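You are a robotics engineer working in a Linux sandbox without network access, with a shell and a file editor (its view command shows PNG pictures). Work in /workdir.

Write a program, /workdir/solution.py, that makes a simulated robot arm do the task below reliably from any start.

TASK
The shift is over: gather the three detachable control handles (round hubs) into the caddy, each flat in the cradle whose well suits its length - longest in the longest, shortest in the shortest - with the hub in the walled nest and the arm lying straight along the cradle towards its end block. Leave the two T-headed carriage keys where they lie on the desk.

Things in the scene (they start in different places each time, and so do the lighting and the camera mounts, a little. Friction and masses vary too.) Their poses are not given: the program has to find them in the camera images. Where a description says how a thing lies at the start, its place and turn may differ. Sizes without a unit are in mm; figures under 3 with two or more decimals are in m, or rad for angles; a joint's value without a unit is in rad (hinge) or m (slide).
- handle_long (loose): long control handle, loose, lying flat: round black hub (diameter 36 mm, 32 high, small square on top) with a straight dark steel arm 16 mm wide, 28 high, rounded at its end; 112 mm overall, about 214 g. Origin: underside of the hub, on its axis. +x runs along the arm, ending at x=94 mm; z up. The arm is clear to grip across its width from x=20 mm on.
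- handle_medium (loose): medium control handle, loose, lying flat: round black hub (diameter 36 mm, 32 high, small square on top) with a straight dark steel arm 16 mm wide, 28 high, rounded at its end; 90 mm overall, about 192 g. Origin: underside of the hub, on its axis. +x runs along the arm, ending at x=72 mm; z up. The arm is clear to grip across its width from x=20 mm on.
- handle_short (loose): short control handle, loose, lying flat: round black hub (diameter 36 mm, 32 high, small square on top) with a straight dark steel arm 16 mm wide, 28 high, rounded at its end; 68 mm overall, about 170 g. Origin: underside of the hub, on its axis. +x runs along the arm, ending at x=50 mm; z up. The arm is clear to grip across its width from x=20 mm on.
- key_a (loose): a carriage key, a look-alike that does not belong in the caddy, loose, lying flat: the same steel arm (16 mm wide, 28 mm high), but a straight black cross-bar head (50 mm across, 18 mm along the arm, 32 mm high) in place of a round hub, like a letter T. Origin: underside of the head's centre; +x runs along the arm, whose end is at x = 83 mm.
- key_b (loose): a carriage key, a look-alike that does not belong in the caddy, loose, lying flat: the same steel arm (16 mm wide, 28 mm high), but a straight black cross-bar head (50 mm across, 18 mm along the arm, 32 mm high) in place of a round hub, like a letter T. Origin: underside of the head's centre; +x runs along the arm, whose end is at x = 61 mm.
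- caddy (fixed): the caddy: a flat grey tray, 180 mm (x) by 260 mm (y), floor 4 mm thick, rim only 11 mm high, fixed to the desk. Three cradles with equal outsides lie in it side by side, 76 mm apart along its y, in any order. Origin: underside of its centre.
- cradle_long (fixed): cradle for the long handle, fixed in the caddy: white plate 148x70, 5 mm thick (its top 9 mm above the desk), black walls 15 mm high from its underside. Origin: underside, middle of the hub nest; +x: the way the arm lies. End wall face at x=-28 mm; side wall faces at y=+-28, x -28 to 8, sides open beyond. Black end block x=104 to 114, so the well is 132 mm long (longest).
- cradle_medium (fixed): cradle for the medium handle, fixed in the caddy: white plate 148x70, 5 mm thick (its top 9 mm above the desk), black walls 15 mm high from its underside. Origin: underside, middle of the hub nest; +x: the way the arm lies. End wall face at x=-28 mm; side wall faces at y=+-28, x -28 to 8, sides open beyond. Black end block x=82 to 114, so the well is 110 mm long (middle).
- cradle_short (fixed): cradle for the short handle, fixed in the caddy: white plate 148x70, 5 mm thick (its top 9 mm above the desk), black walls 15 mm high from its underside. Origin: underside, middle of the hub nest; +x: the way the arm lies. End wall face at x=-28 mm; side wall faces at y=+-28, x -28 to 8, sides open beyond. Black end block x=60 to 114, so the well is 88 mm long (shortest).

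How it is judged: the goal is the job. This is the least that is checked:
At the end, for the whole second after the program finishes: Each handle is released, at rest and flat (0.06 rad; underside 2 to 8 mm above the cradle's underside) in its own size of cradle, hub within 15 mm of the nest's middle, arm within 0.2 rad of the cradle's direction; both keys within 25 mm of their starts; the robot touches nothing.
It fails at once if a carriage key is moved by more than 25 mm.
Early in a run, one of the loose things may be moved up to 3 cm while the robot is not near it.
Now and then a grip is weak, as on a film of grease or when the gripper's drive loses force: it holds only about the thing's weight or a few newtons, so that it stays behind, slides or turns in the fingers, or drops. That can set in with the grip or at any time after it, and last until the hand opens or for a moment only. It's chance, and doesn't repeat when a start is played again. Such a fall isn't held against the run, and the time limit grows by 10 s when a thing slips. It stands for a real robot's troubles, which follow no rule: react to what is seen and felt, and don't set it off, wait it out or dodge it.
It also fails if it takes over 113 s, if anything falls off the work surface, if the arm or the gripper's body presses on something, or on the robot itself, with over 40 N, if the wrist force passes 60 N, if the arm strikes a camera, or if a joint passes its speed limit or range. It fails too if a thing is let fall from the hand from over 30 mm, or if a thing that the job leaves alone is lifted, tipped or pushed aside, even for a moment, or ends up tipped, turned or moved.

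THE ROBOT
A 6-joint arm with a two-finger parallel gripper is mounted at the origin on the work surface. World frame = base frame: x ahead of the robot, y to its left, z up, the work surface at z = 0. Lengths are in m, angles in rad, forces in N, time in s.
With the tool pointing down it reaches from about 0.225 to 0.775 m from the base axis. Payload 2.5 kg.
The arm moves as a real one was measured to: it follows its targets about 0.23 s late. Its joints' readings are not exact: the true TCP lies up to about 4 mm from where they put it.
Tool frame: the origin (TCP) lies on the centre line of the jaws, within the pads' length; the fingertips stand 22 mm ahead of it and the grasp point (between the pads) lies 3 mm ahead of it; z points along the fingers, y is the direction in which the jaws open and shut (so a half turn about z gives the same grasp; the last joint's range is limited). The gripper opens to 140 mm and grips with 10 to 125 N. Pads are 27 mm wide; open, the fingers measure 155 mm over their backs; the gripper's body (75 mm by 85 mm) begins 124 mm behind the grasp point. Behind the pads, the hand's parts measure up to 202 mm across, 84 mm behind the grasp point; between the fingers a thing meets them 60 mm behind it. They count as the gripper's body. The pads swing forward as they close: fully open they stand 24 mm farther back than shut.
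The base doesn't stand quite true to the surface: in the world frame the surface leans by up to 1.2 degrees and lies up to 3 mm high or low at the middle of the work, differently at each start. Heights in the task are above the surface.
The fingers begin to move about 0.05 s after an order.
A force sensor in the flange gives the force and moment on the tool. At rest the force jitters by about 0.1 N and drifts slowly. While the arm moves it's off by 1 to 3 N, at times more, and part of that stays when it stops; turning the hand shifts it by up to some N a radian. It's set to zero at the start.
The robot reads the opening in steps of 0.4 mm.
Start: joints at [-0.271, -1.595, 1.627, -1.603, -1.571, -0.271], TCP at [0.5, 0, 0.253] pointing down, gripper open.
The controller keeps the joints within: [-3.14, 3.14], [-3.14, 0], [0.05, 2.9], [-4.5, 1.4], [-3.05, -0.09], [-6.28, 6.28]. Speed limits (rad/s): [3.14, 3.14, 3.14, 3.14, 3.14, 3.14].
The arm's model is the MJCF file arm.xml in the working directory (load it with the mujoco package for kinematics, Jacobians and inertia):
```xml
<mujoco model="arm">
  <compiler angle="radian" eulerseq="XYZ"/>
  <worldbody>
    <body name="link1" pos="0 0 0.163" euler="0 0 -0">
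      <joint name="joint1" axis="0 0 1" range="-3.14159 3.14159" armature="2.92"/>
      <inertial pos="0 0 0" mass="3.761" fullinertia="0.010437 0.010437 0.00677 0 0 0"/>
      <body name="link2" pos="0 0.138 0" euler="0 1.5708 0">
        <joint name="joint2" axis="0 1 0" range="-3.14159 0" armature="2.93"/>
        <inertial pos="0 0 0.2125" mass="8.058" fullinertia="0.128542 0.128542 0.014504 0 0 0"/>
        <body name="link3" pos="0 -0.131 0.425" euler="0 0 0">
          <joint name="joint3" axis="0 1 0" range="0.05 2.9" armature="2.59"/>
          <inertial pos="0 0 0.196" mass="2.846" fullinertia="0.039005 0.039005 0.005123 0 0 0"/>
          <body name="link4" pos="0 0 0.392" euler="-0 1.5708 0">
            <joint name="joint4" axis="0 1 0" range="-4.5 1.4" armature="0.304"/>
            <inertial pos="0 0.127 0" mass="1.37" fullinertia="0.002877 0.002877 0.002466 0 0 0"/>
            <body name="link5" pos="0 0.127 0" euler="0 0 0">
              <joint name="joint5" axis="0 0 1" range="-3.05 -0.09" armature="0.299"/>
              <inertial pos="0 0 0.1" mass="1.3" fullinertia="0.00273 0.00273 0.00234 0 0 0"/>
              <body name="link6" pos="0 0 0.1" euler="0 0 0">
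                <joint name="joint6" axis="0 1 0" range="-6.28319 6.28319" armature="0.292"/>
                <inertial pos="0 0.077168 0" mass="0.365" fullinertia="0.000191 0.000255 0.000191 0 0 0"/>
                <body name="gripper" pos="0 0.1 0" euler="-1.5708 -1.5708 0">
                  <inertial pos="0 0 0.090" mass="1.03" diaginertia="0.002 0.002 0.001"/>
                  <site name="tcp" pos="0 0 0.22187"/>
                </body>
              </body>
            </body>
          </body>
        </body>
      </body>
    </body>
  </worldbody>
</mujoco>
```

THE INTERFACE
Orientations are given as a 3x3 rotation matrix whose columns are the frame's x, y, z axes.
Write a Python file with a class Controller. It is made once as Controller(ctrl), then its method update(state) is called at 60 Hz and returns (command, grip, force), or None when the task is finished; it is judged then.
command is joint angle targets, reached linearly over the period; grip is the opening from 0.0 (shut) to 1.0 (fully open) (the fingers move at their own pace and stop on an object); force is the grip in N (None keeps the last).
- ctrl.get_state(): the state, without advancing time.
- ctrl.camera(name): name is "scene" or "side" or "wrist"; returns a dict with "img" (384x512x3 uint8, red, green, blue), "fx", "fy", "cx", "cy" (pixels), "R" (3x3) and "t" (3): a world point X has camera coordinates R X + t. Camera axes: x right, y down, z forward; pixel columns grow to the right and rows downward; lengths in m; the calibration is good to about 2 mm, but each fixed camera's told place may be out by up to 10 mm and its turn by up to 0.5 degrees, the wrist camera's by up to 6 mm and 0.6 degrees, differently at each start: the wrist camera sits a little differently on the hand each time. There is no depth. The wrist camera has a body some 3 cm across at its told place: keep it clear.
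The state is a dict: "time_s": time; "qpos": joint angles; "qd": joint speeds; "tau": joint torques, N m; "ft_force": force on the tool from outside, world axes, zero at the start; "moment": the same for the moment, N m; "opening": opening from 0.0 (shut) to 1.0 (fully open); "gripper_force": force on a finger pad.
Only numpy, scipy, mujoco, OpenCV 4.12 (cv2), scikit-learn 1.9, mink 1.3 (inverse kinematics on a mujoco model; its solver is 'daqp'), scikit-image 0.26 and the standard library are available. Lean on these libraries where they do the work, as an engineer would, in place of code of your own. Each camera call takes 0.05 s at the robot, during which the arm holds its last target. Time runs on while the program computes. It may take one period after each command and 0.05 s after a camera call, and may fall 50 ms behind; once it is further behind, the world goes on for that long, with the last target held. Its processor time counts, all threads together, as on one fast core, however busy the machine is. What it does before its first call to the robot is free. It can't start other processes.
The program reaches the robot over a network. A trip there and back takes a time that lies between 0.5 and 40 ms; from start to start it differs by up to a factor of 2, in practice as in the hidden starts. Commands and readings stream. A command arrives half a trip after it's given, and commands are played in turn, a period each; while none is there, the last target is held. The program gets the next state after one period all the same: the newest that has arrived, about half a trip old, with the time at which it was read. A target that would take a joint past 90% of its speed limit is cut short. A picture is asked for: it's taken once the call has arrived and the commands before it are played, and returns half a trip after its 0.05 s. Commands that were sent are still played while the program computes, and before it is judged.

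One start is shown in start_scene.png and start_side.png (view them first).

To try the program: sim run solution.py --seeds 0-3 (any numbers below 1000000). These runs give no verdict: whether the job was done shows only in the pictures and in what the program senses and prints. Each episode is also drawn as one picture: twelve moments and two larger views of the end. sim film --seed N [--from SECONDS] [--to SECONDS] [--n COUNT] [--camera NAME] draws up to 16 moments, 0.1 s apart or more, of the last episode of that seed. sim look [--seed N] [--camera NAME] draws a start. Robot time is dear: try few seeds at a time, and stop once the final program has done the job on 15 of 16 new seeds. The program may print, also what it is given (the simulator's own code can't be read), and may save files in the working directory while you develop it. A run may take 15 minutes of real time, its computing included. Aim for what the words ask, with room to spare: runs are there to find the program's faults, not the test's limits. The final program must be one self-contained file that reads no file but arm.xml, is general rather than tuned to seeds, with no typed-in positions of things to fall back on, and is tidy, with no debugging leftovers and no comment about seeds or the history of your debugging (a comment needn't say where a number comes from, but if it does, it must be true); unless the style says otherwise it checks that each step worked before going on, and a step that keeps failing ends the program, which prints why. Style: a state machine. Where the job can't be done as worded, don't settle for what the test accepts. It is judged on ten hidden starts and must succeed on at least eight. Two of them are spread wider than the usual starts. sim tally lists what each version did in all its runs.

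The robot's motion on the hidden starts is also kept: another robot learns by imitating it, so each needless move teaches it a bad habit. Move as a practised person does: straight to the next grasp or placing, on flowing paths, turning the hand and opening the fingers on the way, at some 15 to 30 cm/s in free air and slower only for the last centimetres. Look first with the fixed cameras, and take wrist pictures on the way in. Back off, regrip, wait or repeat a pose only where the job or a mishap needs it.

View /workdir/start_scene.png

View /workdir/start_side.png

```bash
cd /workdir; ls -la; cat arm.xml; sim --help; sim run --help; sim look --help; sim film --help; nproc; python -V
```

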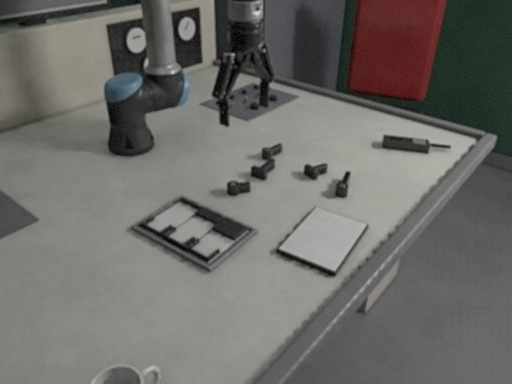

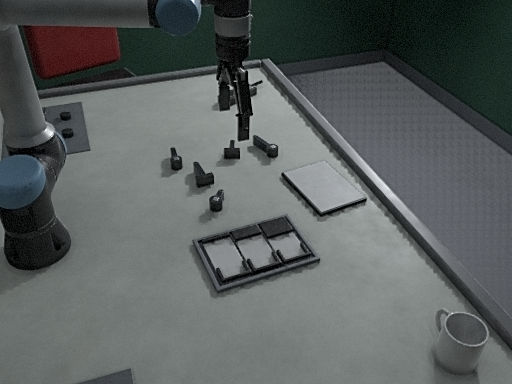

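```text
total 544
drwxr-xr-x  3 agent agent   4096 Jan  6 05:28 .
drwxr-xr-x 23 root  root    4096 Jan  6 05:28 ..
-rw-r--r--  1 agent agent   1910 Jan  1  1970 arm.xml
drwxr-xr-x  2 agent agent   4096 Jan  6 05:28 pics
-rw-r--r--  1 agent agent 256879 Jan  1  1970 start_scene.png
-rw-r--r--  1 agent agent 280215 Jan  1  1970 start_side.png
<mujoco model="arm">
  <compiler angle="radian" eulerseq="XYZ"/>
  <worldbody>
    <body name="link1" pos="0 0 0.163" euler="0 0 -0">
      <joint name="joint1" axis="0 0 1" range="-3.14159 3.14159" armature="2.92"/>
      <inertial pos="0 0 0" mass="3.761" fullinertia="0.010437 0.010437 0.00677 0 0 0"/>
      <body name="link2" pos="0 0.138 0" euler="0 1.5708 0">
        <joint name="joint2" axis="0 1 0" range="-3.14159 0" armature="2.93"/>
        <inertial pos="0 0 0.2125" mass="8.058" fullinertia="0.128542 0.128542 0.014504 0 0 0"/>
        <body name="link3" pos="0 -0.131 0.425" euler="0 0 0">
          <joint name="joint3" axis="0 1 0" range="0.05 2.9" armature="2.59"/>
          <inertial pos="0 0 0.196" mass="2.846" fullinertia="0.039005 0.039005 0.005123 0 0 0"/>
          <body name="link4" pos="0 0 0.392" euler="-0 1.5708 0">
            <joint name="joint4" axis="0 1 0" range="-4.5 1.4" armature="0.304"/>
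            <inertial pos="0 0.127 0" mass="1.37" fullinertia="0.002877 0.002877 0.002466 0 0 0"/>
            <body name="link5" pos="0 0.127 0" euler="0 0 0">
              <joint name="joint5" axis="0 0 1" range="-3.05 -0.09" armature="0.299"/>
              <inertial pos="0 0 0.1" mass="1.3" fullinertia="0.00273 0.00273 0.00234 0 0 0"/>
              <body name="link6" pos="0 0 0.1" euler="0 0 0">
                <joint name="joint6" axis="0 1 0" range="-6.28319 6.28319" armature="0.292"/>
                <inertial pos="0 0.077168 0" mass="0.365" fullinertia="0.000191 0.000255 0.000191 0 0 0"/>
                <body name="gripper" pos="0 0.1 0" euler="-1.5708 -1.5708 0">
                  <inertial pos="0 0 0.090" mass="1.03" diaginertia="0.002 0.002 0.001"/>
                  <site name="tcp" pos="0 0 0.22187"/>
                </body>
              </body>
            </body>
          </body>
        </body>
      </body>
    </body>
  </worldbody>
</mujoco>usage: sim [-h] {run,look,film,tally} ...

positional arguments:
  {run,look,film,tally}

options:
  -h, --help            show this help message and exit
usage: sim run [-h] [--seeds SEEDS] [--film] program

positional arguments:
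  program

options:
  -h, --help     show this help message and exit
  --seeds SEEDS
  --film
usage: sim look [-h] [--seed SEED] [--camera CAMERA]

options:
  -h, --help       show this help message and exit
  --seed SEED
  --camera CAMERA
usage: sim film [-h] [--seed SEED] [--from START] [--to STOP] [--n N]
                [--camera CAMERA]

options:
  -h, --help       show this help message and exit
  --seed SEED
  --from START
  --to STOP
  --n N
  --camera CAMERA
4
Python 3.13.15
```

```bash
cd /workdir; for s in 1 2 3 4 5 6; do sim look --seed $s; done; sim look --seed 1 --camera wrist; ls -la pics; sim tally
```

```text
picture: /workdir/pics/look_1.png
picture: /workdir/pics/look_2.png
picture: /workdir/pics/look_3.png
picture: /workdir/pics/look_4.png
picture: /workdir/pics/look_5.png
picture: /workdir/pics/look_6.png
picture: /workdir/pics/look_7.png
total 1764
drwxr-xr-x 2 agent agent   4096 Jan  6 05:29 .
drwxr-xr-x 3 agent agent   4096 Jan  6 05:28 ..
-rw-r--r-- 1 agent agent 255675 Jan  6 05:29 look_1.png
-rw-r--r-- 1 agent agent 255054 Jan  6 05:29 look_2.png
-rw-r--r-- 1 agent agent 258421 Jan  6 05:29 look_3.png
-rw-r--r-- 1 agent agent 254723 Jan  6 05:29 look_4.png
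-rw-r--r-- 1 agent agent 253601 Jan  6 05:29 look_5.png
-rw-r--r-- 1 agent agent 258411 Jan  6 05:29 look_6.png
-rw-r--r-- 1 agent agent 243670 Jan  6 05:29 look_7.png
no runs yet
```

```bash
cd /workdir; python -c "
import cv2,numpy as np
im=[cv2.imread(f'pics/look_{i}.png') for i in range(1,7)]
print(im[0].shape)
cv2.imwrite('m.png',np.vstack([np.hstack(im[:3]),np.hstack(im[3:])]))"
```

View /workdir/m.png

View /workdir/pics/look_7.png

```text
(384, 512, 3)
```

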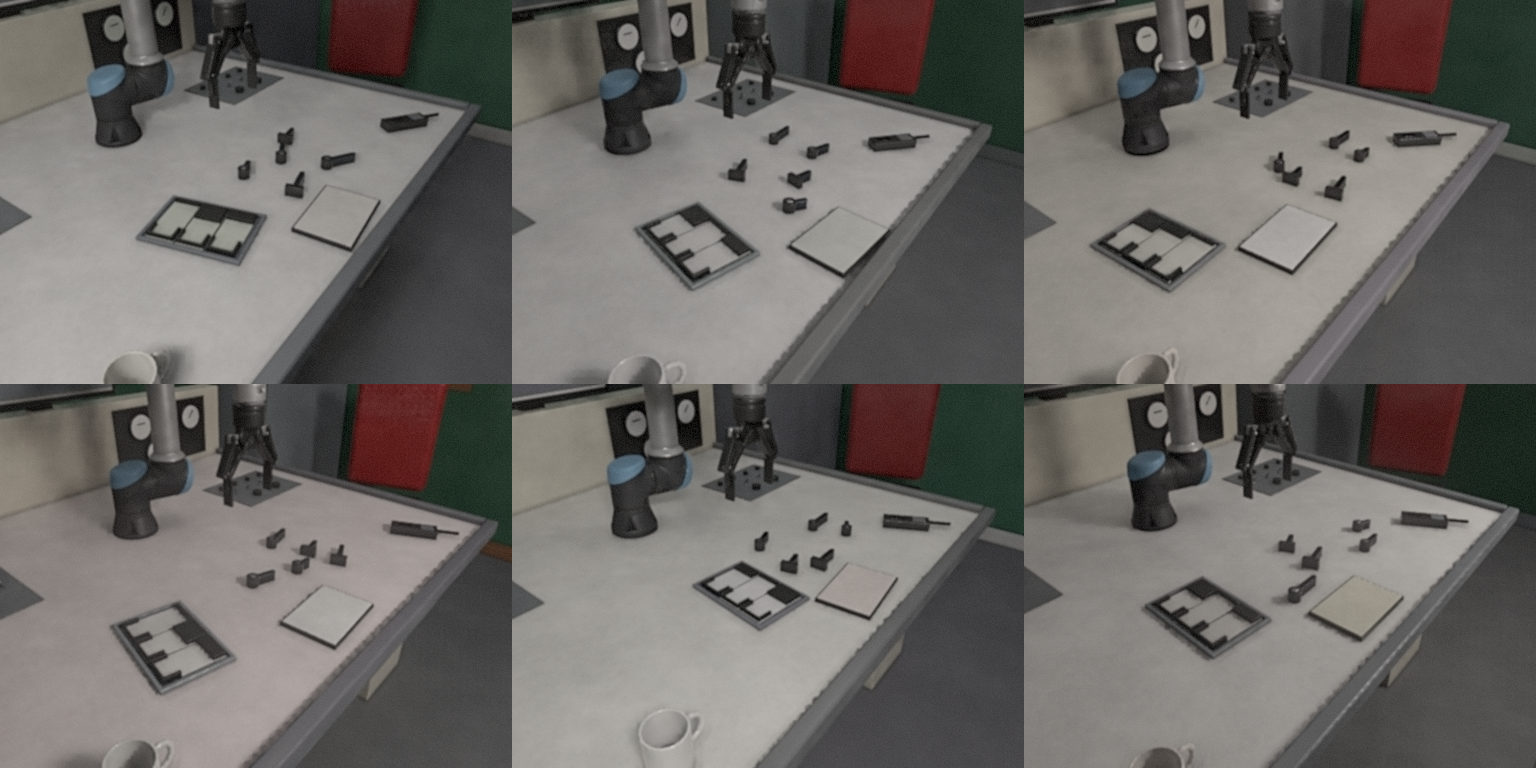

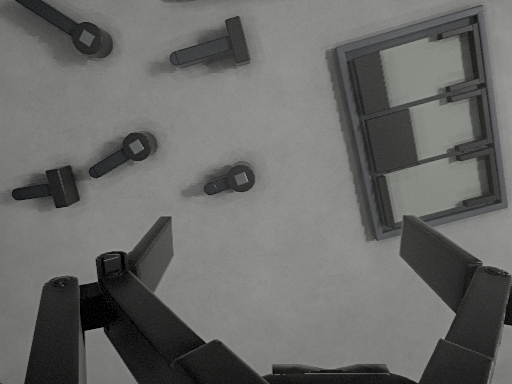

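```bash
cd /workdir; mkdir -p data; cat > cap.py <<'E'
import pickle,glob,time
class Controller:
    def __init__(s,ctrl): s.c=ctrl
    def update(s,st):
        d={n:s.c.camera(n) for n in('scene','side','wrist')}
        d['st']=st
        pickle.dump(d,open(f'/workdir/data/start_{time.time_ns()}.pk','wb'))
        print(st, s.c.get_state()['time_s'])
        for n in('scene','side','wrist'):
            c=d[n];print(n,c['fx'],c['fy'],c['cx'],c['cy'],-c['R'].T@c['t'],c['R'].round(3).tolist())
        return None
E
time sim run cap.py --seeds 0-1; ls data pics
```

```text
seed 0: ran (1.55 s)
  peaks (forces smoothed over 0.04 s; joint_speed as a share of its limit): {'wrist_N': 0.02, 'joint_speed': 0.0}
  printed:
    {'time_s': 0.0, 'qpos': array([-0.271308, -1.5945  ,  1.6272  , -1.6035  , -1.5708  , -0.271308]), 'qd': array([ 0.00166518, -0.0009363 , -0.00329072, -0.00129978, -0.00272892,
           -0.00026658]), 'tau': array([-2.90531502e-01, -2.25363938e+01, -2.37064216e+01, -2.64957081e+00,
           -2.54396828e-02,  4.54403479e-03]), 'ft_force': array([0., 0., 0.]), 'moment': array([-4.33364284e-05, -6.09757392e-04,  3.68848588e-04]), 'gripper_force': 0.0, 'opening': 0.999} 0.2333
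    scene 447.98849705119625 447.98849705119625 254.3147135229808 185.81098764956778 [ 1.1590999  -0.8243687   0.66964689] [[0.792, 0.611, 0.011], [0.327, -0.408, -0.852], [-0.516, 0.678, -0.523]]
    side 514.5019775457647 514.5019775457647 252.68355351845062 191.2669581971659 [ 0.18793992 -1.06671002  0.85707929] [[0.943, -0.333, -0.02], [-0.212, -0.552, -0.806], [0.258, 0.764, -0.591]]
    wrist 343.4617803085233 343.4617803085233 254.230452952497 184.54588475313437 [0.57516799 0.02337523 0.45508747] [[0.0, -1.0, -0.0], [-0.973, -0.0, 0.23], [-0.23, 0.0, -0.973]]
seed 1: ran (1.54 s)
  peaks (forces smoothed over 0.04 s; joint_speed as a share of its limit): {'wrist_N': 0.02, 'joint_speed': 0.0}
  printed:
    {'time_s': 0.0, 'qpos': array([-0.271296, -1.5945  ,  1.6272  , -1.6035  , -1.5708  , -0.271296]), 'qd': array([-0.00054586,  0.00071446, -0.00254827, -0.00044219,  0.00331739,
            0.00240466]), 'tau': array([-1.21077103e-01, -2.20194325e+01, -2.37320445e+01, -2.67147681e+00,
            1.82506019e-02,  1.06297672e-02]), 'ft_force': array([0., 0., 0.]), 'moment': array([0.00706744, 0.00471135, 0.00266309]), 'gripper_force': 0.0, 'opening': 0.999} 0.225
    scene 447.98849705119625 447.98849705119625 254.3147135229808 185.81098764956778 [ 1.15581519 -0.79421255  0.66368692] [[0.808, 0.588, -0.029], [0.304, -0.458, -0.836], [-0.505, 0.666, -0.549]]
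    side 514.5019775457647 514.5019775457647 252.68355351845062 191.2669581971659 [ 0.21856814 -1.05913742  0.86899545] [[0.952, -0.304, -0.023], [-0.2, -0.565, -0.8], [0.23, 0.767, -0.599]]
    wrist 343.4617803085233 343.4617803085233 254.230452952497 184.54588475313437 [0.57516799 0.02337493 0.45508362] [[0.0, -1.0, -0.0], [-0.973, -0.0, 0.23], [-0.23, 0.0, -0.973]]
2 run
data:
start_1799213385845715046.pk
start_1799213386263155901.pk

pics:
look_1.png
look_2.png
look_3.png
look_4.png
look_5.png
look_6.png
look_7.png

real	0m3.068s
user	0m0.031s
sys	0m0.008s
```

```bash
cd /workdir; sed -i '/print/d;/for n in(.scene.,.side.,.wrist.):$/d' cap.py; cat cap.py; sim run cap.py --seeds 2-15 | tail -3; python -c "
import cv2,numpy as np,pickle,glob,os
fs=sorted(glob.glob('data/start_1*'))
for i,f in enumerate(fs): os.rename(f,f'data/s{i}.pk')
D=[pickle.load(open(f'data/s{i}.pk','rb')) for i in range(16)]
for n in('wrist','side'):
  im=[d[n]['img'][...,::-1] for d in D]
  cv2.imwrite(n+'.png',np.vstack([np.hstack(im[i:i+4]) for i in range(0,16,4)]))
"
```

View /workdir/wrist.png

View /workdir/side.png

```text
import pickle,glob,time
class Controller:
    def __init__(s,ctrl): s.c=ctrl
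    def update(s,st):
        d={n:s.c.camera(n) for n in('scene','side','wrist')}
        d['st']=st
        pickle.dump(d,open(f'/workdir/data/start_{time.time_ns()}.pk','wb'))
        return None
seed 15: ran (1.54 s)
  peaks (forces smoothed over 0.04 s; joint_speed as a share of its limit): {'wrist_N': 0.03, 'joint_speed': 0.0}
14 run
```

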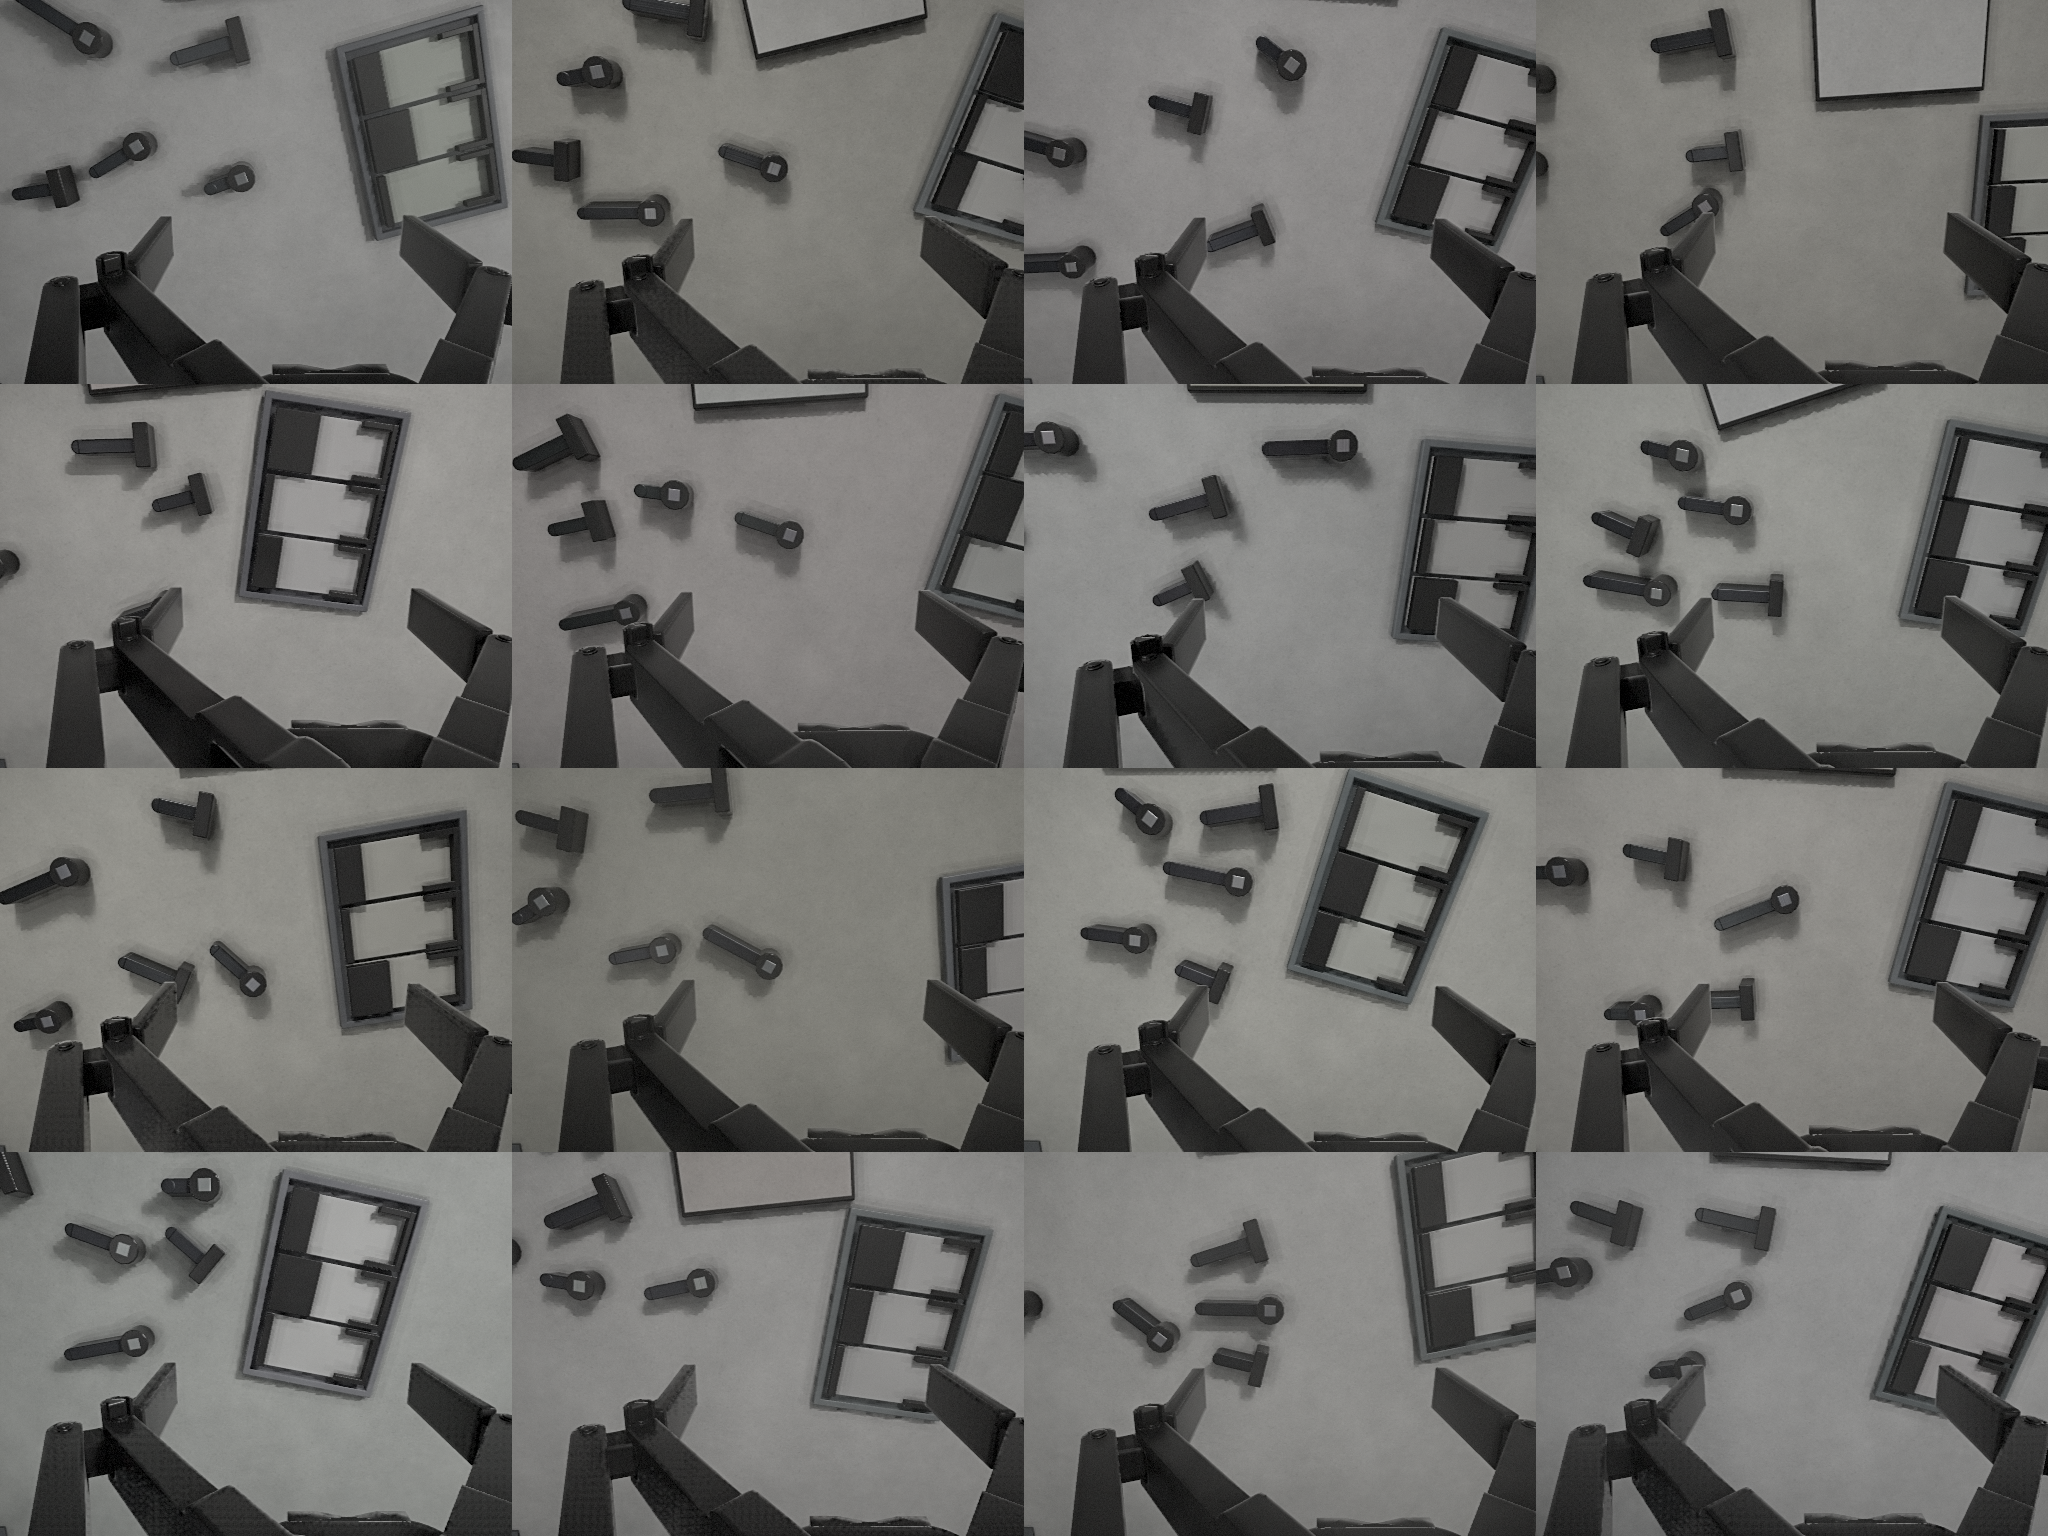

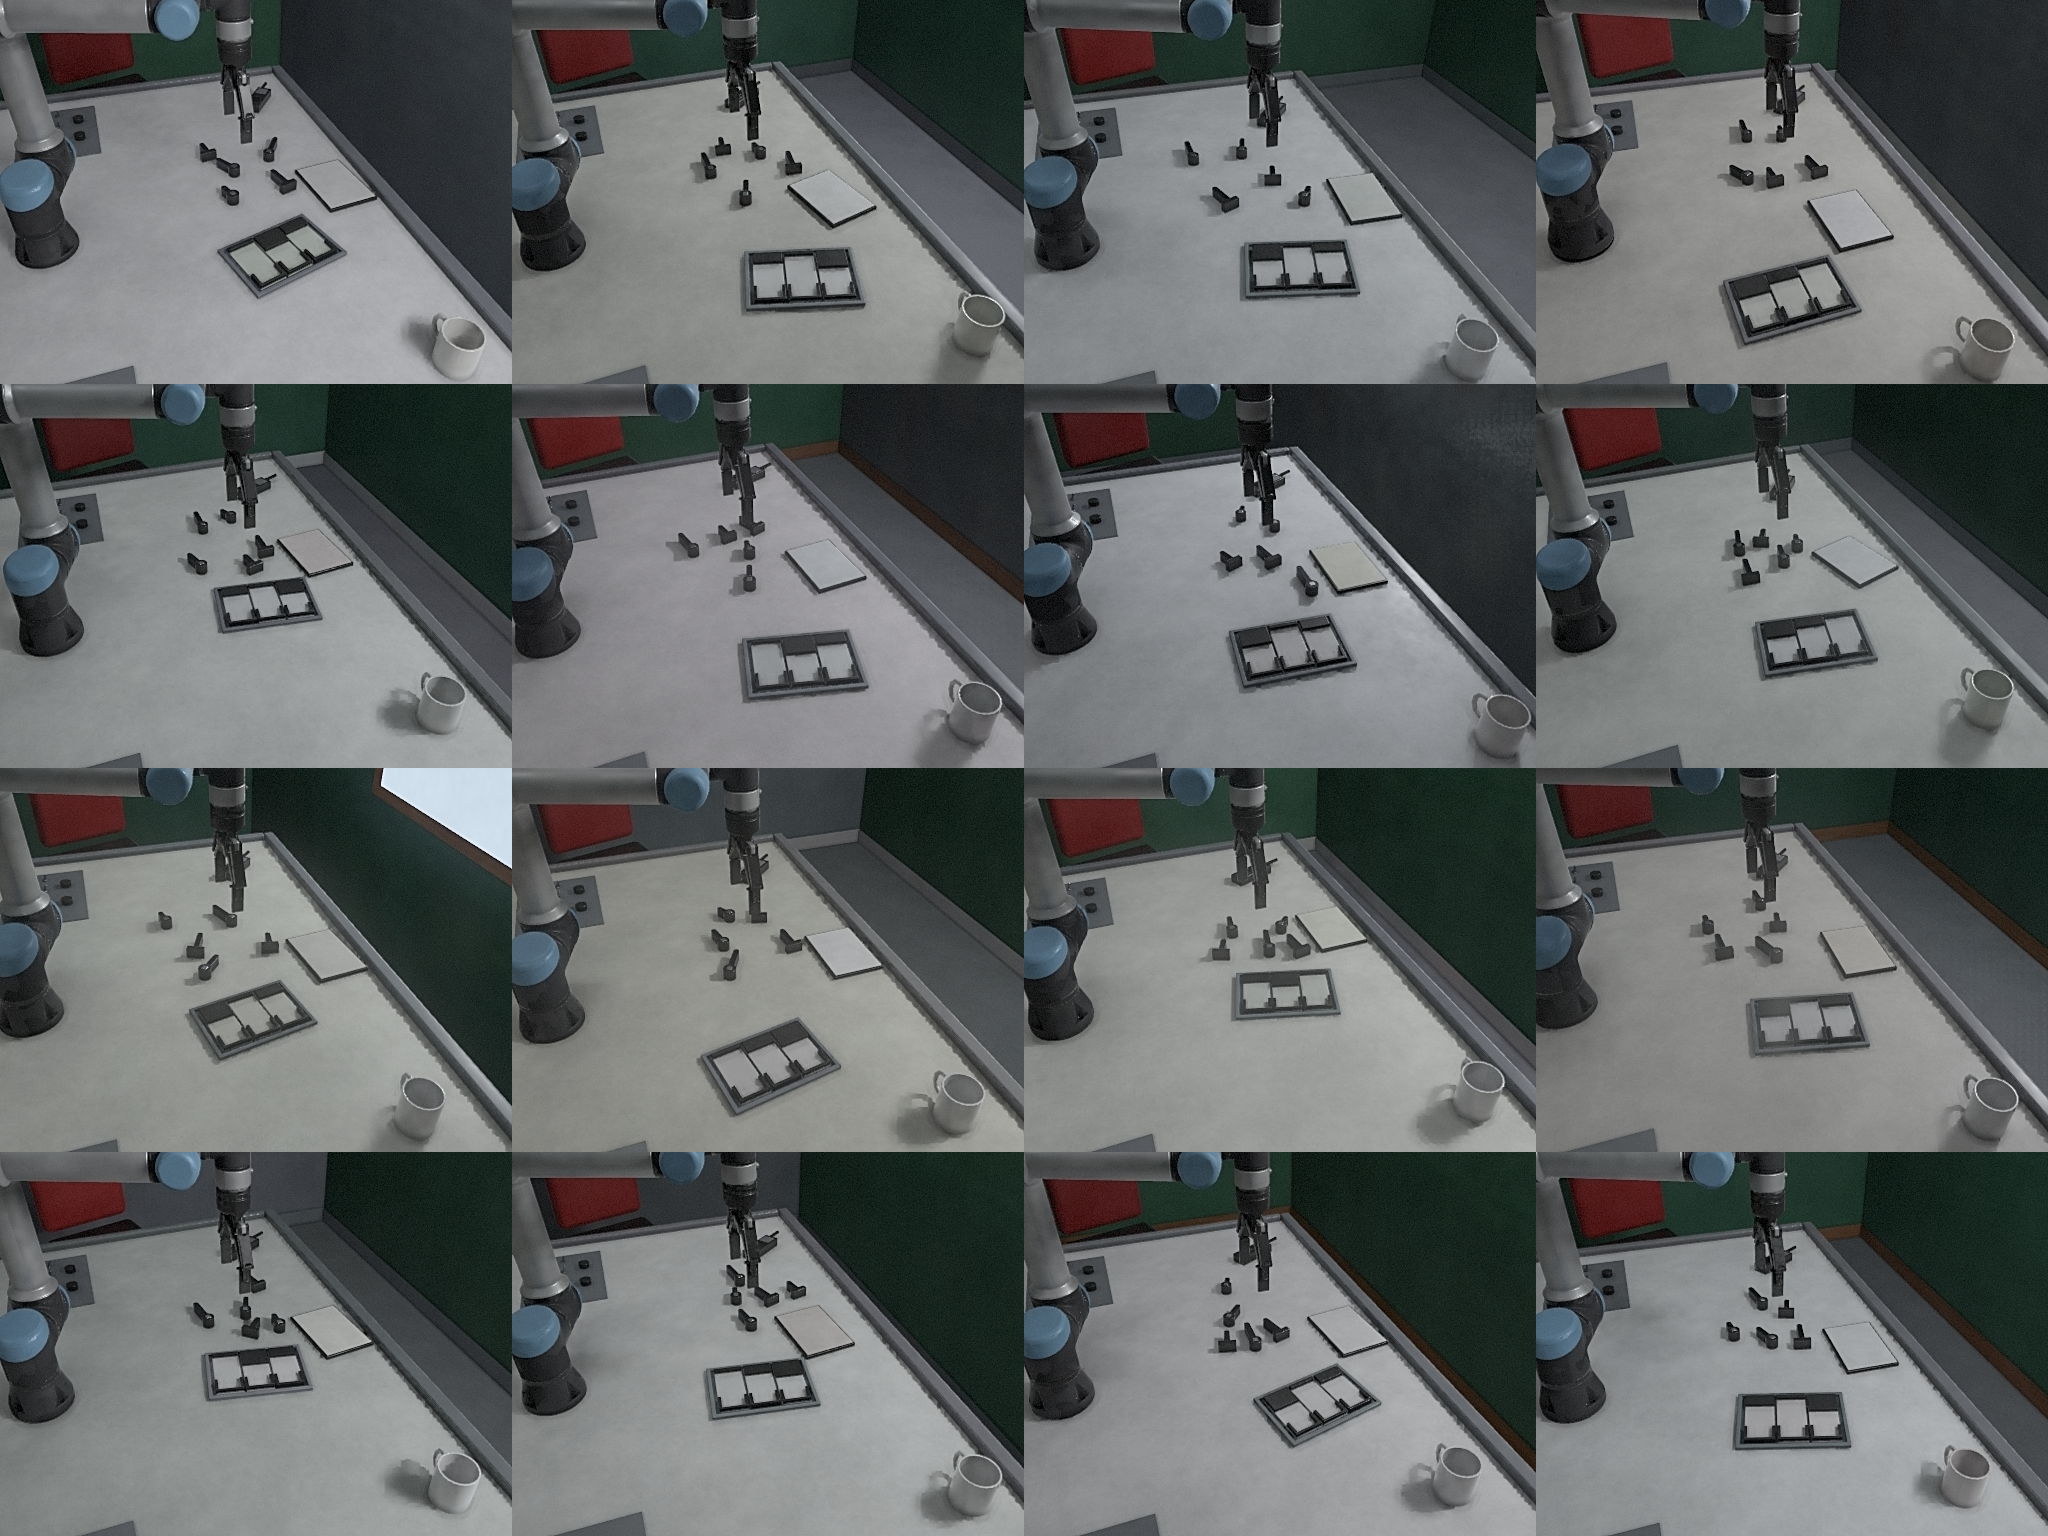

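```bash
cd /workdir; python -c "
import cv2,numpy as np,pickle
D=[pickle.load(open(f'data/s{i}.pk','rb')) for i in range(16)]
z=lambda i,n,x,y,w,h,k:cv2.resize(np.clip(D[i][n]['img'][y:y+h,x:x+w,::-1]*1.5,0,255).astype('u1'),None,fx=k,fy=k,interpolation=cv2.INTER_CUBIC)
cv2.imwrite('a.png',np.vstack([z(12,'wrist',20,0,480,270,4),np.hstack([z(10,'side',150,110,240,150,4),z(10,'scene',160,110,240,150,4)])]))
for n in ('scene',):
  im=[d[n]['img'][...,::-1] for d in D]
  cv2.imwrite(n+'.png',np.vstack([np.hstack(im[i:i+4]) for i in range(0,16,4)]))
"
```

View /workdir/a.png

View /workdir/scene.png

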